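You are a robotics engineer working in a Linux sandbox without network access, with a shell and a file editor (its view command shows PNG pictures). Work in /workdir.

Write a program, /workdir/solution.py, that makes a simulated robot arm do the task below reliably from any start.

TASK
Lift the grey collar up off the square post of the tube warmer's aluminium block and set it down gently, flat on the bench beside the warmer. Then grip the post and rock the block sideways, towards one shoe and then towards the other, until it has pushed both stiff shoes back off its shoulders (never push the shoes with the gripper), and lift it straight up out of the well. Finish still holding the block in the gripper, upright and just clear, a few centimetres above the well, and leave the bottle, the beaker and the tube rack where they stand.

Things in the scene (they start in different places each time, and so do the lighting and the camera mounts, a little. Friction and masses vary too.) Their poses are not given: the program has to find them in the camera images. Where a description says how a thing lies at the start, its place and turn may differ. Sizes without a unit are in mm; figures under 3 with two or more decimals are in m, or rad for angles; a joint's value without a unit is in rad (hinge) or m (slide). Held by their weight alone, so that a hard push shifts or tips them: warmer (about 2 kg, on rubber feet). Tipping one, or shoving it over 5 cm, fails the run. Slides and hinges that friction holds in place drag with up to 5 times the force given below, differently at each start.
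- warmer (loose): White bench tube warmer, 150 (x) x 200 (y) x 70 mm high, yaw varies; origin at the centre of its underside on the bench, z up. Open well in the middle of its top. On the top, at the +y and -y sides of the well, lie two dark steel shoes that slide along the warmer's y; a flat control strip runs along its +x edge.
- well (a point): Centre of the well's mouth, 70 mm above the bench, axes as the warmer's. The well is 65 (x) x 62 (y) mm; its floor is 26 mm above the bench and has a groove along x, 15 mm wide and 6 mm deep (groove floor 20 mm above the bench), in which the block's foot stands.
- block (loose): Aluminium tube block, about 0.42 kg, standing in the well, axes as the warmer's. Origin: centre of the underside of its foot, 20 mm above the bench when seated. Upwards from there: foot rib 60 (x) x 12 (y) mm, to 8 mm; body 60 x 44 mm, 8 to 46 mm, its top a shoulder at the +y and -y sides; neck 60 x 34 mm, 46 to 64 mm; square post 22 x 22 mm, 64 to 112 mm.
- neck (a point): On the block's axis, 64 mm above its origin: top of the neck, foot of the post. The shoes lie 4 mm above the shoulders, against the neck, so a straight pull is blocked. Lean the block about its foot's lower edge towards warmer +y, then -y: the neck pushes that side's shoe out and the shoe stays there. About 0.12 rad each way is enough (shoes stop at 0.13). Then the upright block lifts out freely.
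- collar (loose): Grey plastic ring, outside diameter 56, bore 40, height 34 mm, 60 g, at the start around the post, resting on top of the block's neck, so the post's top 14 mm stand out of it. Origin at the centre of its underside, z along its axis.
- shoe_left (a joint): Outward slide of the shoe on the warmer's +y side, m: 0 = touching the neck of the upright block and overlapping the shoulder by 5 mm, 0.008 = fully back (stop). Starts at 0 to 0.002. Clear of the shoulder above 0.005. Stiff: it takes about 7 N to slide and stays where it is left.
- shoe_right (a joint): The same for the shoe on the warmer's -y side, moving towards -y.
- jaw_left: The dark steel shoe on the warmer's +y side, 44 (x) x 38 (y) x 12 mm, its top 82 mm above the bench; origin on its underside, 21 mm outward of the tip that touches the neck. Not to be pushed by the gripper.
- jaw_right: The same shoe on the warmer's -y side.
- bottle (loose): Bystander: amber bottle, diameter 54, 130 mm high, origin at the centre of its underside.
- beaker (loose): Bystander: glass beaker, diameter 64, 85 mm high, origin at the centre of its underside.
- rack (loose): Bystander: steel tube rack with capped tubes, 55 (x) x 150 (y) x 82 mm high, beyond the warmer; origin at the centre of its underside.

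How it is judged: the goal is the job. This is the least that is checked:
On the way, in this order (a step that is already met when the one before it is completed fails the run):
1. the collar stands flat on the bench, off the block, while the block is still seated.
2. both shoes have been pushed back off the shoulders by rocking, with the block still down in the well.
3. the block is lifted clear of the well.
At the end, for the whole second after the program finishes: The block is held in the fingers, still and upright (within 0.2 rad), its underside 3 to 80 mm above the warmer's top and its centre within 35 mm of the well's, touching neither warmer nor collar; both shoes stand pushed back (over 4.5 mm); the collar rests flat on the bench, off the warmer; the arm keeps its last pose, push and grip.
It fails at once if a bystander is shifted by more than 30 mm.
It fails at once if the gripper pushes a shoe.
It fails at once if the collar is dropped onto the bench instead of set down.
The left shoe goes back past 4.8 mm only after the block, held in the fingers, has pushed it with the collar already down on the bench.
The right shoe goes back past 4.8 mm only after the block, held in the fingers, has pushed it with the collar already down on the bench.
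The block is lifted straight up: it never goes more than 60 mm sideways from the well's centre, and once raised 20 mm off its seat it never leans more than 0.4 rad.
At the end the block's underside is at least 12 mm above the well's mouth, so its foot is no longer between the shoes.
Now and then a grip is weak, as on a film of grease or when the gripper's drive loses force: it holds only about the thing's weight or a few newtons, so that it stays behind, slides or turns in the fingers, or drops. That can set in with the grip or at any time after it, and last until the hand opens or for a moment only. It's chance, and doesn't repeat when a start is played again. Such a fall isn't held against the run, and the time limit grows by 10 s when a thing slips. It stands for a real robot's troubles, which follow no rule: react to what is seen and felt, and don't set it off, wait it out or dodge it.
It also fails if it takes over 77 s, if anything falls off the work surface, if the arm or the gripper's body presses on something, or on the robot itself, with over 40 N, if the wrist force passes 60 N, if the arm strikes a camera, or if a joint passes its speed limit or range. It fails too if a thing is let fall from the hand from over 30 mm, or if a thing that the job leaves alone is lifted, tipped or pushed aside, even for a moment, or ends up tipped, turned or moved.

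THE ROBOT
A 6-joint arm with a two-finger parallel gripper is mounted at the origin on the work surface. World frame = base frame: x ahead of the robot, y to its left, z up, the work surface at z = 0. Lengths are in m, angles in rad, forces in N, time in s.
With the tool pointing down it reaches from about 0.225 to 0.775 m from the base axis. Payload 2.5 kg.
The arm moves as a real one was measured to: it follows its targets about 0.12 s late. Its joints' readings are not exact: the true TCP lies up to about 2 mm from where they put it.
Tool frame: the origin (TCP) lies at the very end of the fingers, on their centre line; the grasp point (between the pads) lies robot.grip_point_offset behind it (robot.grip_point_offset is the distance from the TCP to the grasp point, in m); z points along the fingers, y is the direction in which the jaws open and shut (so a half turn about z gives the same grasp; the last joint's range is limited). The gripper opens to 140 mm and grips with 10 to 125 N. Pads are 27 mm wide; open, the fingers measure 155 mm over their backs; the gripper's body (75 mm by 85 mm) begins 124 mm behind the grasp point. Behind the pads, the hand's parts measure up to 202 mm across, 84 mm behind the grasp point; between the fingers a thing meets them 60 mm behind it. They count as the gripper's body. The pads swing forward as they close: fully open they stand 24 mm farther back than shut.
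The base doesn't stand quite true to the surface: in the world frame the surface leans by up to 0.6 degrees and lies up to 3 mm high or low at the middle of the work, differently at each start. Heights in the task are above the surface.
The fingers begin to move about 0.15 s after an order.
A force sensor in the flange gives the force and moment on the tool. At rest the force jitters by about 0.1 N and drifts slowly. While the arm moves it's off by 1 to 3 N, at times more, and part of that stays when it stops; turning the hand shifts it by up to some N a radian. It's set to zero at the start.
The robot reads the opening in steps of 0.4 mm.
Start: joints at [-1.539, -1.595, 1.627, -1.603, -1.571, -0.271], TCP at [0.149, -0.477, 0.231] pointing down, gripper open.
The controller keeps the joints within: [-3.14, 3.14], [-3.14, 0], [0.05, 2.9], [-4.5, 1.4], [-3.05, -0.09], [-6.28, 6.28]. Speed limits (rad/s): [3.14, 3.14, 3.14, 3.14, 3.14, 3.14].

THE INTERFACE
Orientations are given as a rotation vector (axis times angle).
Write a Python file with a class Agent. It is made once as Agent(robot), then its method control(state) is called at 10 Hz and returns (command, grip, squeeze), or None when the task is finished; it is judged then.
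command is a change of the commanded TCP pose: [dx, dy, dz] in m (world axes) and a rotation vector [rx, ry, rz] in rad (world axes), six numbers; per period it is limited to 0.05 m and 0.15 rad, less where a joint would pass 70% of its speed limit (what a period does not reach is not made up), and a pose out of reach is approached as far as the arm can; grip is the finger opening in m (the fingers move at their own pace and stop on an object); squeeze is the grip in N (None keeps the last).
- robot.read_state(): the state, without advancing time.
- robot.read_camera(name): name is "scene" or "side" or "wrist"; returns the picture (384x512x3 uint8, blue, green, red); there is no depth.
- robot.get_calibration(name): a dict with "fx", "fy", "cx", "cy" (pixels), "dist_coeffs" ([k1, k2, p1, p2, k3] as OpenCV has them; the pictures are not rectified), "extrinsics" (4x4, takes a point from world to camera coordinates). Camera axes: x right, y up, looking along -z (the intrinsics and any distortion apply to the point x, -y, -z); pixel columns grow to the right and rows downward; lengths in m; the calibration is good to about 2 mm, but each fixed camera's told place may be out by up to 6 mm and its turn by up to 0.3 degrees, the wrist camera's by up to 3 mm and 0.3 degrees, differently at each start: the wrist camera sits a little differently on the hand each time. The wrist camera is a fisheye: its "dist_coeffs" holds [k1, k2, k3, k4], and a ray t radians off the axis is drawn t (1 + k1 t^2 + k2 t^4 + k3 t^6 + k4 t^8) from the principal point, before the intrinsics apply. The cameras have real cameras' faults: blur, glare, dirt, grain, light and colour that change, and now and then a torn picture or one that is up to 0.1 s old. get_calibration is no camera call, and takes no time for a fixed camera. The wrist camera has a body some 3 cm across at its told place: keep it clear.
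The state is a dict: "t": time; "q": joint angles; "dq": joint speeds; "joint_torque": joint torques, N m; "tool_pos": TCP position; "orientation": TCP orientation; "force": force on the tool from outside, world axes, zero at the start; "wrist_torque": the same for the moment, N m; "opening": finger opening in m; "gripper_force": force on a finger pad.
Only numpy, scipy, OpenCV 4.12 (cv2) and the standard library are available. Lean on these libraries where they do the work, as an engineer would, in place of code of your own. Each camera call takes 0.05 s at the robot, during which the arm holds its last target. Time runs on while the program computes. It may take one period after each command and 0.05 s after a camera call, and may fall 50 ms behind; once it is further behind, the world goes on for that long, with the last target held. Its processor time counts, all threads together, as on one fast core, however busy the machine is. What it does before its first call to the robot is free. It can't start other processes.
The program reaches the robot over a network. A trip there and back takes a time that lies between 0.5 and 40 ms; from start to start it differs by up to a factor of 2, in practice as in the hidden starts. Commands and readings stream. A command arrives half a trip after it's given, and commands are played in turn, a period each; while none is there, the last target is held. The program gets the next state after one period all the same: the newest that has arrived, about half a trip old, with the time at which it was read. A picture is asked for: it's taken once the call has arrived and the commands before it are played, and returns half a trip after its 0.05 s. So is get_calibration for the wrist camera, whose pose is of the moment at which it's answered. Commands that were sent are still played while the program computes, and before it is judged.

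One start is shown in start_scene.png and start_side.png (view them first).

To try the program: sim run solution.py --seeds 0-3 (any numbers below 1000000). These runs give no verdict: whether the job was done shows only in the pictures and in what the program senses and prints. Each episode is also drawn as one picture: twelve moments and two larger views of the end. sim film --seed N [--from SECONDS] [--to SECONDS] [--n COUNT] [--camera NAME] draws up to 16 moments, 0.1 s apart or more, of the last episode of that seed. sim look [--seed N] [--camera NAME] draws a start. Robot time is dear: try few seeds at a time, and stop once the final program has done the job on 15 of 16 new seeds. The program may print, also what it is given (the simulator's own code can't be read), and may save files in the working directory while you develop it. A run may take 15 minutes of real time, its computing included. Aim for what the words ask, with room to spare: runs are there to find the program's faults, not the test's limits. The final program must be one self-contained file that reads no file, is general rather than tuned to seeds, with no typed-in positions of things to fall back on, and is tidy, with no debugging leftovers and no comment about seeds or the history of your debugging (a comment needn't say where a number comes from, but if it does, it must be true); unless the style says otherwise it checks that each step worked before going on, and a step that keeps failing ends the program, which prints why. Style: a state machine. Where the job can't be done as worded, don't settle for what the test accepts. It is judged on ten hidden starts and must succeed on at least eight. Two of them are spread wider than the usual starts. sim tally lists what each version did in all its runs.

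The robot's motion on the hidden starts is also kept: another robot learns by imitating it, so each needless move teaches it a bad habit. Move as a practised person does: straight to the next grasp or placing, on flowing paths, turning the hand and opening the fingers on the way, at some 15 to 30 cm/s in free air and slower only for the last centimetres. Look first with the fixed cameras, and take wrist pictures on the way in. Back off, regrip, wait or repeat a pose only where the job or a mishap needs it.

```bash
cd /workdir; ls -la; sim --help; nproc; python3 -c "import cv2,scipy,numpy;print(cv2.__version__,scipy.__version__,numpy.__version__)"
```

View /workdir/start_scene.png

View /workdir/start_side.png

```text
total 524
drwxr-xr-x  3 agent agent   4096 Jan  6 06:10 .
drwxr-xr-x 23 root  root    4096 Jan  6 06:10 ..
drwxr-xr-x  2 agent agent   4096 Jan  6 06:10 pics
-rw-r--r--  1 agent agent 271746 Jan  1  1970 start_scene.png
-rw-r--r--  1 agent agent 246282 Jan  1  1970 start_side.png
usage: sim [-h] {run,look,film,tally} ...

positional arguments:
  {run,look,film,tally}

options:
  -h, --help            show this help message and exit
4
4.12.0 1.16.1 2.3.5
```

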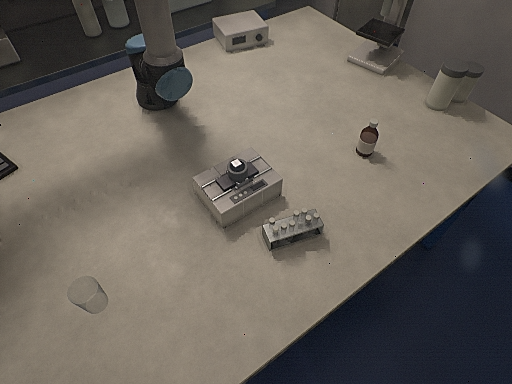

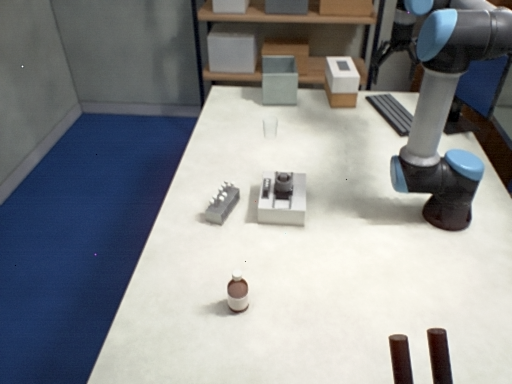

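```bash
cd /workdir; sim run --help; sim look --help; sim film --help; sim tally; ls pics; for s in 1 2 3 ; do sim look --seed $s; done; sim look --seed 1 --camera wrist
```

```text
usage: sim run [-h] [--seeds SEEDS] [--film] program

positional arguments:
  program

options:
  -h, --help     show this help message and exit
  --seeds SEEDS
  --film
usage: sim look [-h] [--seed SEED] [--camera CAMERA]

options:
  -h, --help       show this help message and exit
  --seed SEED
  --camera CAMERA
usage: sim film [-h] [--seed SEED] [--from START] [--to STOP] [--n N]
                [--camera CAMERA]

options:
  -h, --help       show this help message and exit
  --seed SEED
  --from START
  --to STOP
  --n N
  --camera CAMERA
no runs yet
picture: /workdir/pics/look_1.png
picture: /workdir/pics/look_2.png
picture: /workdir/pics/look_3.png
picture: /workdir/pics/look_4.png
```

View /workdir/pics/look_1.png

View /workdir/pics/look_2.png

View /workdir/pics/look_3.png

View /workdir/pics/look_4.png

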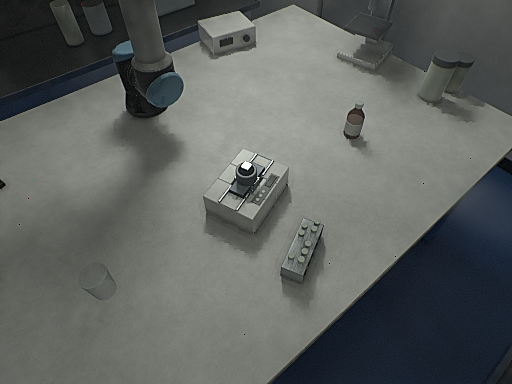

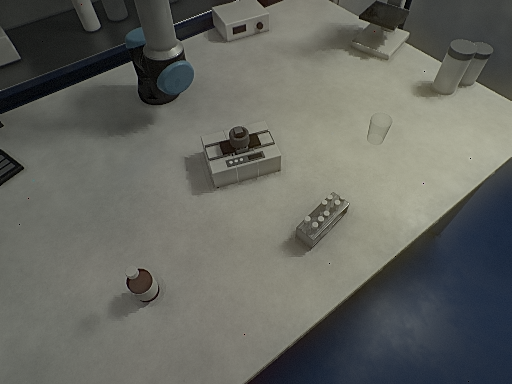

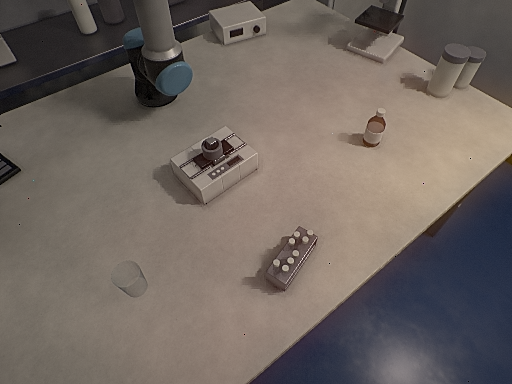

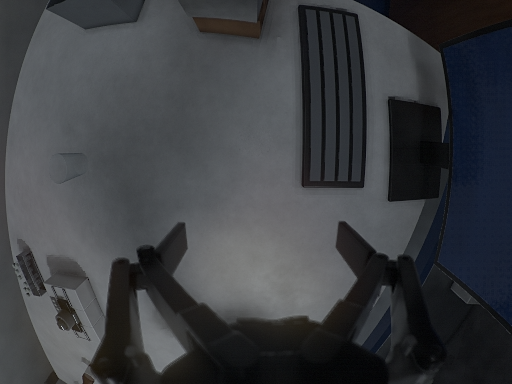

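```bash
cd /workdir; mkdir -p data; cat > cap.py <<'E'
import numpy as np, pickle, glob, time
class Agent:
    def __init__(s, robot):
        s.r=robot
    def control(s, st):
        r=s.r
        d={'state':st,'gpo':r.grip_point_offset}
        for n in ('scene','side','wrist'):
            d[n]=[r.read_camera(n) for _ in range(2)]; d[n+'_cal']=r.get_calibration(n)
        n=len(glob.glob('/workdir/data/s*.pkl'))
        pickle.dump(d,open(f'/workdir/data/s{time.time():.3f}.pkl','wb'))
        print(st, d['gpo'], [d[n+'_cal'] for n in ('scene','side','wrist')], [a for a in dir(r) if a[0]!='_'], r.read_state()['t'])
        return None
E
time sim run cap.py --seeds 0; ls data
```

```text
seed 0: ran (1.7 s)
  peaks (forces smoothed over 0.04 s; joint_speed as a share of its limit): {'wrist_N': 0.03, 'joint_speed': 0.0}
  printed:
    {'t': 0.0, 'q': array([-1.539312, -1.594512,  1.627224, -1.6035  , -1.5708  , -0.271344]), 'dq': array([ 0.00103402, -0.00099447, -0.00190812, -0.00194062, -0.00168945,
           -0.00023394]), 'joint_torque': array([-3.69967471e-02, -2.22725173e+01, -2.37041480e+01, -2.71027571e+00,
           -1.80624940e-02,  2.51622112e-02]), 'tool_pos': array([ 0.14909611, -0.47725231,  0.23119284]), 'orientation': array([-2.53109591e+00,  1.86094895e+00,  1.26144793e-05]), 'force': array([0., 0., 0.]), 'wrist_torque': array([-2.76109733e-05, -3.88495216e-04,  2.35004796e-04]), 'gripper_force': 0.0, 'opening': 0.139875} 0.0188 [{'fx': 345.12, 'fy': 344.74666666666667, 'cx': 263.21733333333333, 'cy': 191.98, 'dist_coeffs': array([-5.457e-02,  6.415e-02,  2.800e-04, -1.000e-05, -2.073e-02]), 'extrinsics': array([[ 0.61654343,  0.78729513,  0.0063695 , -0.39013767],
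           [-0.64272639,  0.49862385,  0.58161589,  0.34288418],
           [ 0.45472737, -0.3626853 ,  0.81343862, -1.24524658],
           [ 0.        ,  0.        ,  0.        ,  1.        ]])}, {'fx': 428.85600000000005, 'fy': 428.85600000000005, 'cx': 255.5, 'cy': 191.5, 'dist_coeffs': array([0., 0., 0., 0., 0.]), 'extrinsics': array([[-0.9913085 , -0.13059227,  0.01590972,  0.61979982],
           [ 0.09275225, -0.60800993,  0.78849283, -0.11721811],
           [-0.0932978 ,  0.7831153 ,  0.61483814, -1.38869263],
           [ 0.        ,  0.        ,  0.        ,  1.        ]])}, {'fx': 239.95520000000002, 'fy': 239.9584, 'cx': 252.5688, 'cy': 200.2584, 'dist_coeffs': array([-2.335e-02, -2.700e-04, -9.000e-05, -5.200e-04]), 'extrinsics': array([[-9.54600599e-01, -2.97888636e-01, -2.37155104e-04,
             1.15295125e-02],
           [ 2.88922297e-01, -9.25673026e-01, -2.44240364e-01,
            -4.53190196e-01],
           [ 7.25369008e-02, -2.33220518e-01,  9.69714694e-01,
            -5.83586548e-01],
           [ 0.00000000e+00,  0.00000000e+00,  0.00000000e+00,
             1.00000000e+00]])}] ['IKError', 'get_calibration', 'grip_point_offset', 'read_camera', 'read_state'] 0.3917
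1 run
s1799215924.298.pkl

real	0m9.678s
user	0m0.063s
sys	0m0.021s
```

```bash
cd /workdir; sed -i '/print(st/d' cap.py; mv data/s*.pkl data/start_0.pkl; sed -i "s#data/s{time#data/t{time#" cap.py; time sim run cap.py --seeds 1-15 | tail -3; i=1; for f in $(ls data/t*.pkl); do mv $f data/start_$i.pkl; i=$((i+1)); done
cat > mont.py <<'E'
import pickle,cv2,numpy as np
np.set_printoptions(precision=4,suppress=True)
for cam in ('scene','side'):
    ims=[]
    for i in range(16):
        d=pickle.load(open(f'data/start_{i}.pkl','rb'))
        ims.append(d[cam][0]); c=d[cam+'_cal']
        print(cam,i,np.linalg.inv(c['extrinsics'])[:3,3],c['fx'])
    cv2.imwrite(f'pics/m_{cam}.png',np.vstack([np.hstack(ims[4*k:4*k+4]) for k in range(4)]))
from scipy.spatial.transform import Rotation as R
for i in range(5):
    d=pickle.load(open(f'data/start_{i}.pkl','rb'));T=np.eye(4);T[:3,:3]=R.from_rotvec(d['state']['orientation']).as_matrix();T[:3,3]=d['state']['tool_pos']
    print(np.linalg.inv(T)@np.linalg.inv(d['wrist_cal']['extrinsics']))
print(T)
E
python3 mont.py
```

```text
seed 15: ran (1.69 s)
  peaks (forces smoothed over 0.04 s; joint_speed as a share of its limit): {'wrist_N': 0.02, 'joint_speed': 0.0}
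15 run
scene 0 [ 1.0272 -0.3154  0.816 ] 345.12
scene 1 [ 1.0376 -0.3225  0.8031] 345.12
scene 2 [ 1.0362 -0.3319  0.7734] 345.12
scene 3 [ 1.0449 -0.3103  0.7989] 345.12
scene 4 [ 1.0478 -0.2937  0.8029] 345.12
scene 5 [ 1.0335 -0.33    0.7972] 345.12
scene 6 [ 1.0176 -0.3344  0.7767] 345.12
scene 7 [ 1.0344 -0.3181  0.8066] 345.12
scene 8 [ 1.063  -0.311   0.7743] 345.12
scene 9 [ 1.0398 -0.3011  0.7855] 345.12
scene 10 [ 1.0356 -0.309   0.7968] 345.12
scene 11 [ 1.0186 -0.2919  0.8001] 345.12
scene 12 [ 1.0282 -0.3012  0.8164] 345.12
scene 13 [ 1.0559 -0.312   0.8014] 345.12
scene 14 [ 1.0421 -0.3182  0.7976] 345.12
scene 15 [ 1.0276 -0.3416  0.7823] 345.12
side 0 [0.4957 1.0972 0.9364] 428.85600000000005
side 1 [0.4659 1.1236 0.9277] 428.85600000000005
side 2 [0.5029 1.1172 0.9423] 428.85600000000005
side 3 [0.4897 1.1139 0.9707] 428.85600000000005
side 4 [0.5164 1.0912 0.9583] 428.85600000000005
side 5 [0.4783 1.1052 0.9561] 428.85600000000005
side 6 [0.4727 1.0904 0.9576] 428.85600000000005
side 7 [0.5024 1.1013 0.946 ] 428.85600000000005
side 8 [0.5135 1.1048 0.9655] 428.85600000000005
side 9 [0.5151 1.1223 0.9463] 428.85600000000005
side 10 [0.5192 1.1175 0.9731] 428.85600000000005
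side 11 [0.4986 1.1035 0.9635] 428.85600000000005
side 12 [0.4723 1.1258 0.9551] 428.85600000000005
side 13 [0.4877 1.1062 0.9621] 428.85600000000005
side 14 [0.4824 1.1028 0.9409] 428.85600000000005
side 15 [0.4886 1.1066 0.9635] 428.85600000000005
[[-0.0003  0.9697  0.2442  0.082 ]
 [ 1.      0.0003  0.0003 -0.0112]
 [ 0.0002  0.2442 -0.9697 -0.224 ]
 [ 0.      0.      0.      1.    ]]
[[-0.0003  0.9697  0.2442  0.082 ]
 [ 1.      0.0003  0.0003 -0.0112]
 [ 0.0002  0.2442 -0.9697 -0.224 ]
 [ 0.      0.      0.      1.    ]]
[[-0.0003  0.9697  0.2442  0.082 ]
 [ 1.      0.0002  0.0003 -0.0112]
 [ 0.0002  0.2442 -0.9697 -0.224 ]
 [ 0.      0.      0.      1.    ]]
[[-0.0003  0.9697  0.2442  0.082 ]
 [ 1.      0.0002  0.0003 -0.0112]
 [ 0.0002  0.2442 -0.9697 -0.224 ]
 [ 0.      0.      0.      1.    ]]
[[-0.0003  0.9697  0.2442  0.082 ]
 [ 1.      0.0003  0.0003 -0.0112]
 [ 0.0002  0.2442 -0.9697 -0.224 ]
 [ 0.      0.      0.      1.    ]]
[[ 0.2982 -0.9545  0.      0.1491]
 [-0.9545 -0.2982  0.     -0.4773]
 [-0.     -0.     -1.      0.2312]
 [ 0.      0.      0.      1.    ]]

real	0m44.552s
user	0m0.077s
sys	0m0.041s
```

View /workdir/pics/m_scene.png

View /workdir/pics/m_side.png

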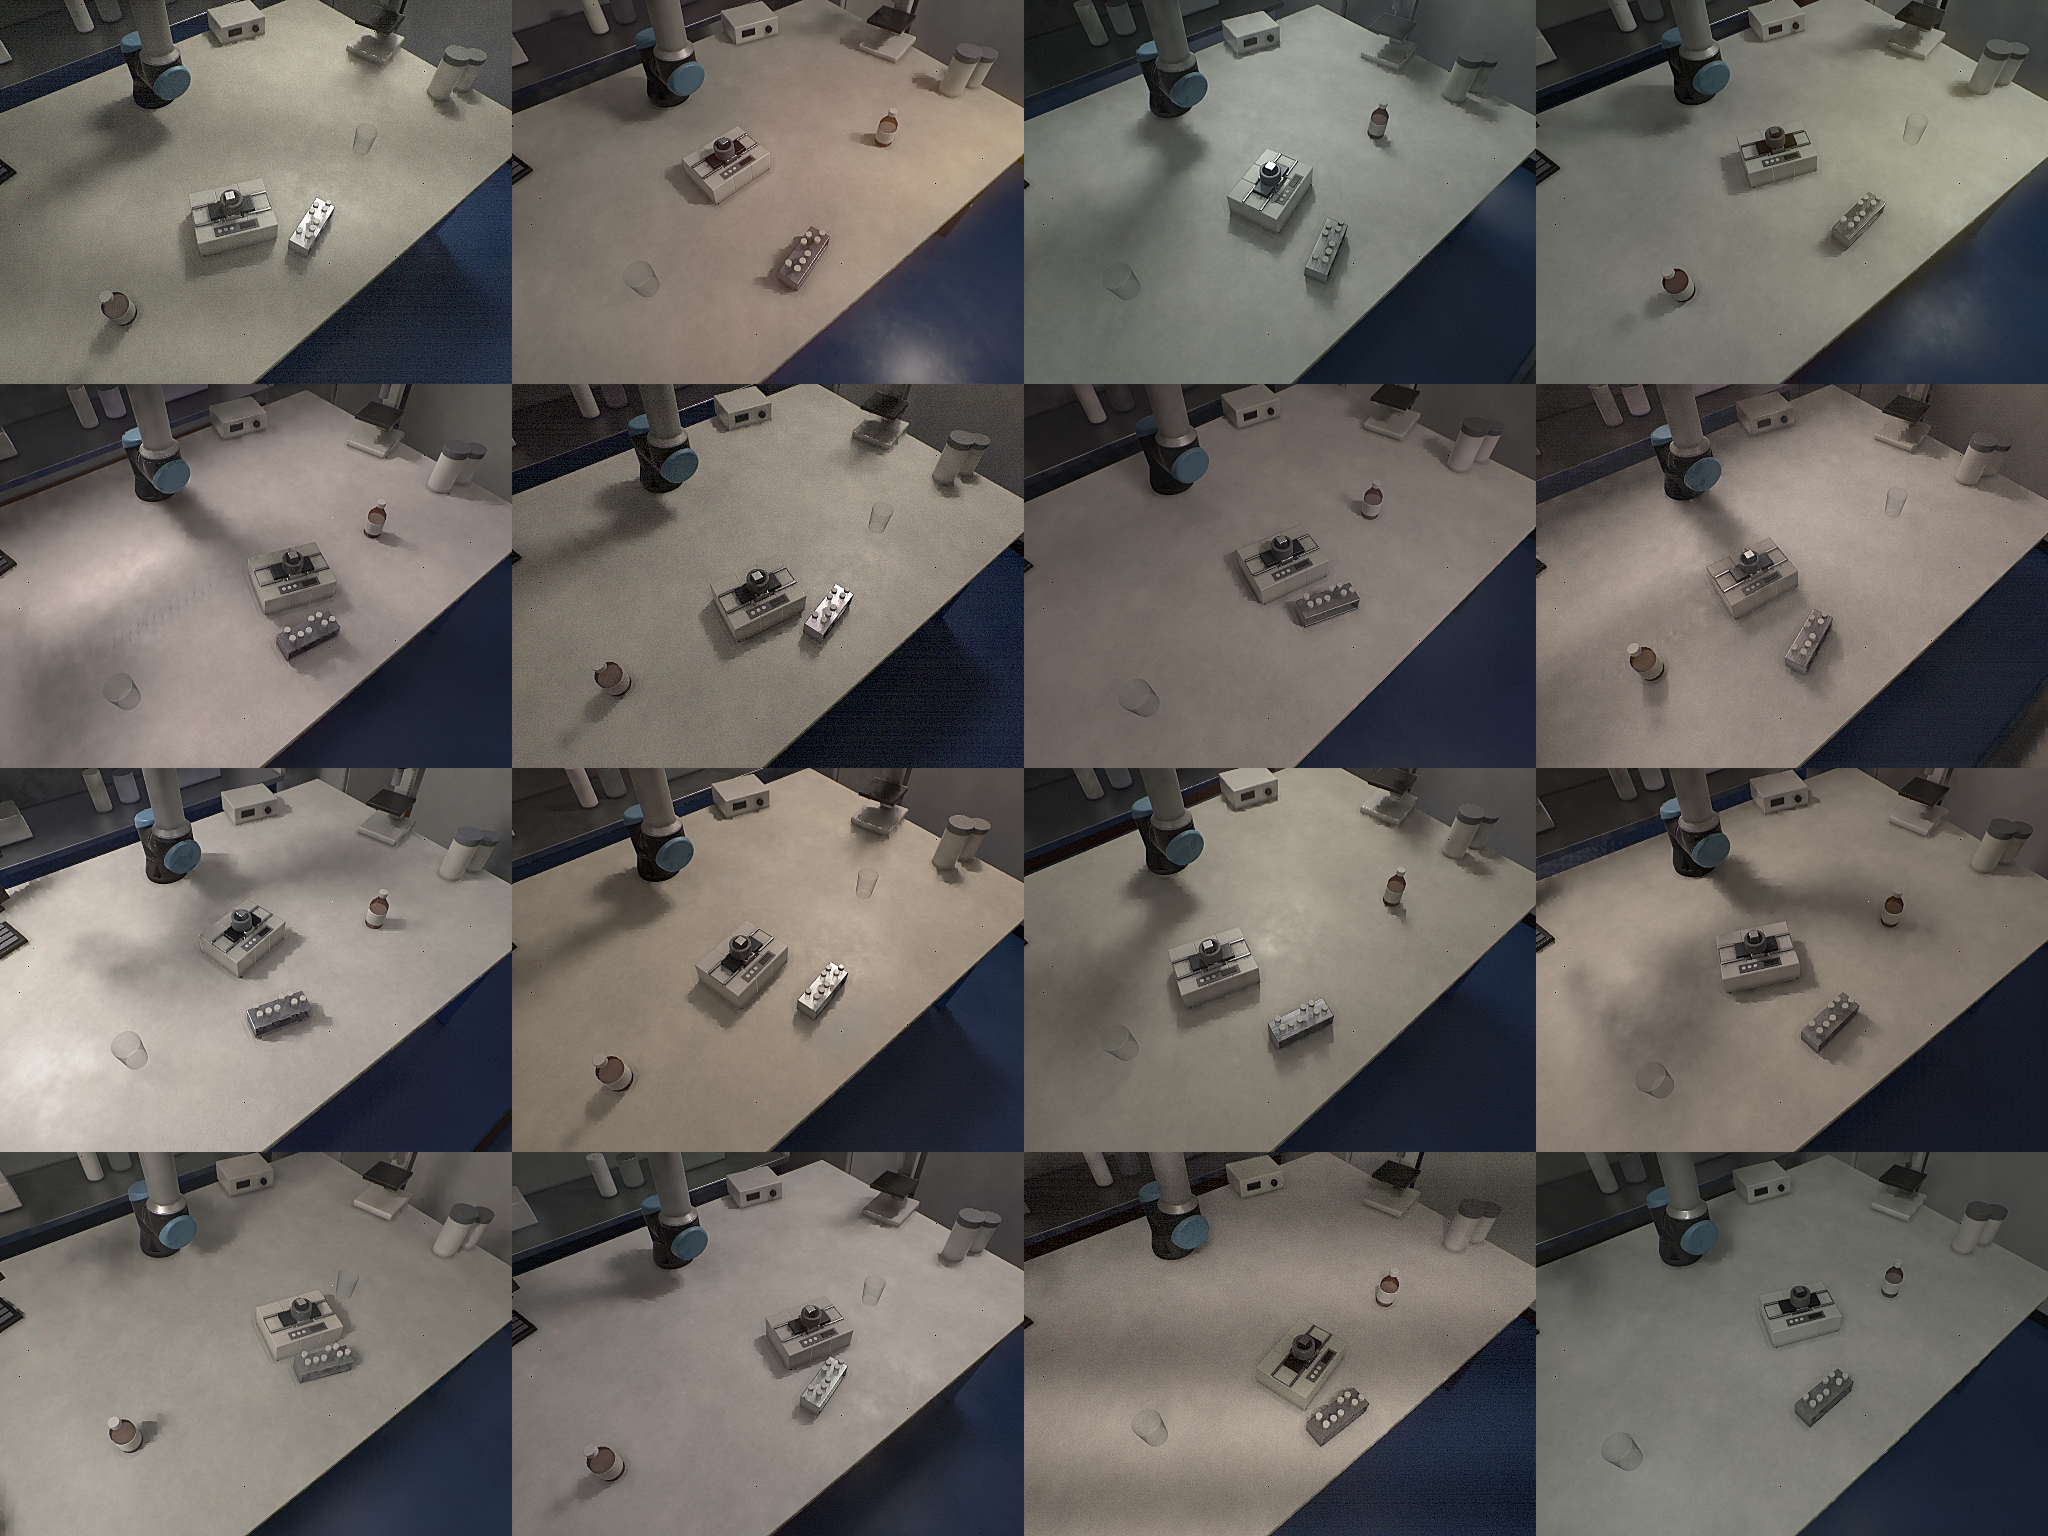

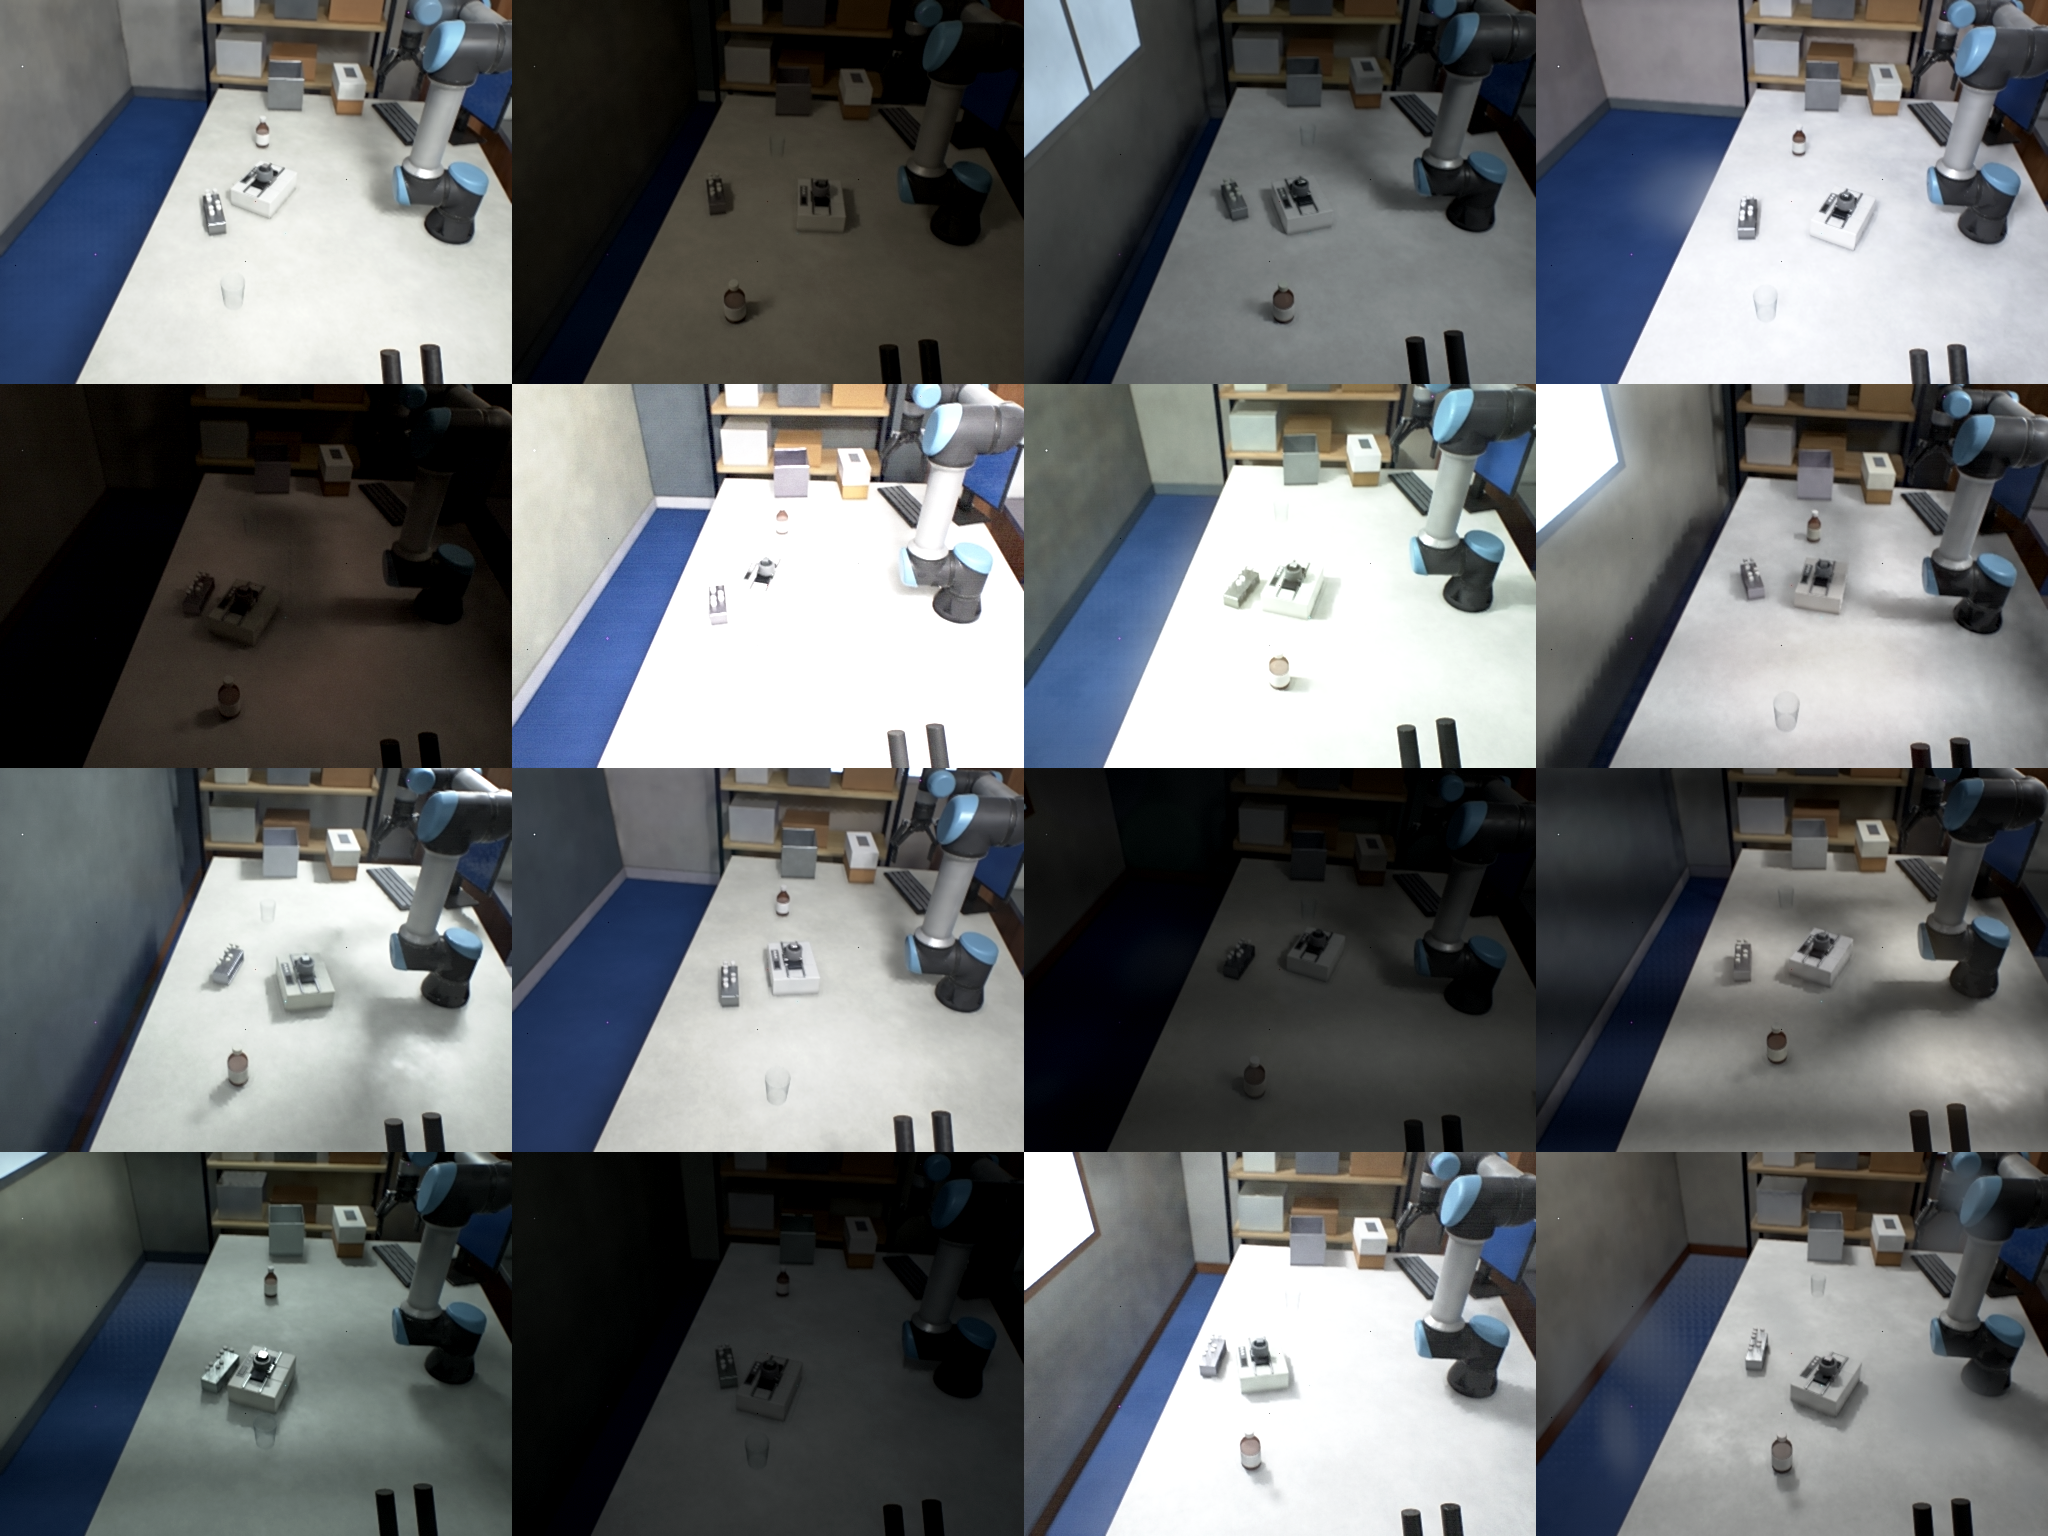

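```bash
cd /workdir; cat > geo.py <<'E'
import pickle,cv2,numpy as np
from scipy.spatial.transform import Rotation as R
np.set_printoptions(precision=4,suppress=True,linewidth=160)
def project(c,P):
    P=np.asarray(P,float);sh=P.shape[:-1];P=P.reshape(-1,3)
    E=c['extrinsics'];p=(P@E[:3,:3].T+E[:3,3])*[1,-1,-1]
    k=c['dist_coeffs']
    if len(k)==4:
        r=np.hypot(p[:,0],p[:,1])+1e-12;t=np.arctan2(r,p[:,2]);t2=t*t
        s=t*(1+t2*(k[0]+t2*(k[1]+t2*(k[2]+t2*k[3]))))/r;x=p[:,0]*s;y=p[:,1]*s
    else:
        a=p[:,0]/p[:,2];b=p[:,1]/p[:,2];r=a*a+b*b;s=1+r*(k[0]+r*(k[1]+r*k[4]))
        x=a*s+2*k[2]*a*b+k[3]*(r+2*a*a);y=b*s+k[2]*(r+2*b*b)+2*k[3]*a*b
    return np.stack([x*c['fx']+c['cx'],y*c['fy']+c['cy']],-1).reshape(*sh,2)
def plan(im,c,x0,x1,y0,y1,z,res,o=(0,0),yaw=0):
    X,Y=np.meshgrid(np.arange(x0,x1,res),np.arange(y0,y1,res),indexing='ij')
    cs,sn=np.cos(yaw),np.sin(yaw)
    uv=project(c,np.stack([o[0]+cs*X-sn*Y,o[1]+sn*X+cs*Y,X*0+z],-1)).astype(np.float32)
    return cv2.remap(im,uv,None,cv2.INTER_CUBIC)
E
python3 - <<'E'
from geo import *
ims=[]
for i in range(16):
    d=pickle.load(open(f'data/start_{i}.pkl','rb'))
    ims.append(plan(d['scene'][0],d['scene_cal'],.3,.8,-.25,.25,.07,.001)[:500,:500])
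cv2.imwrite(f'pics/m.png',np.vstack([np.hstack(ims[4*k:4*k+4]) for k in range(4)]))
E
```

View /workdir/pics/m.png

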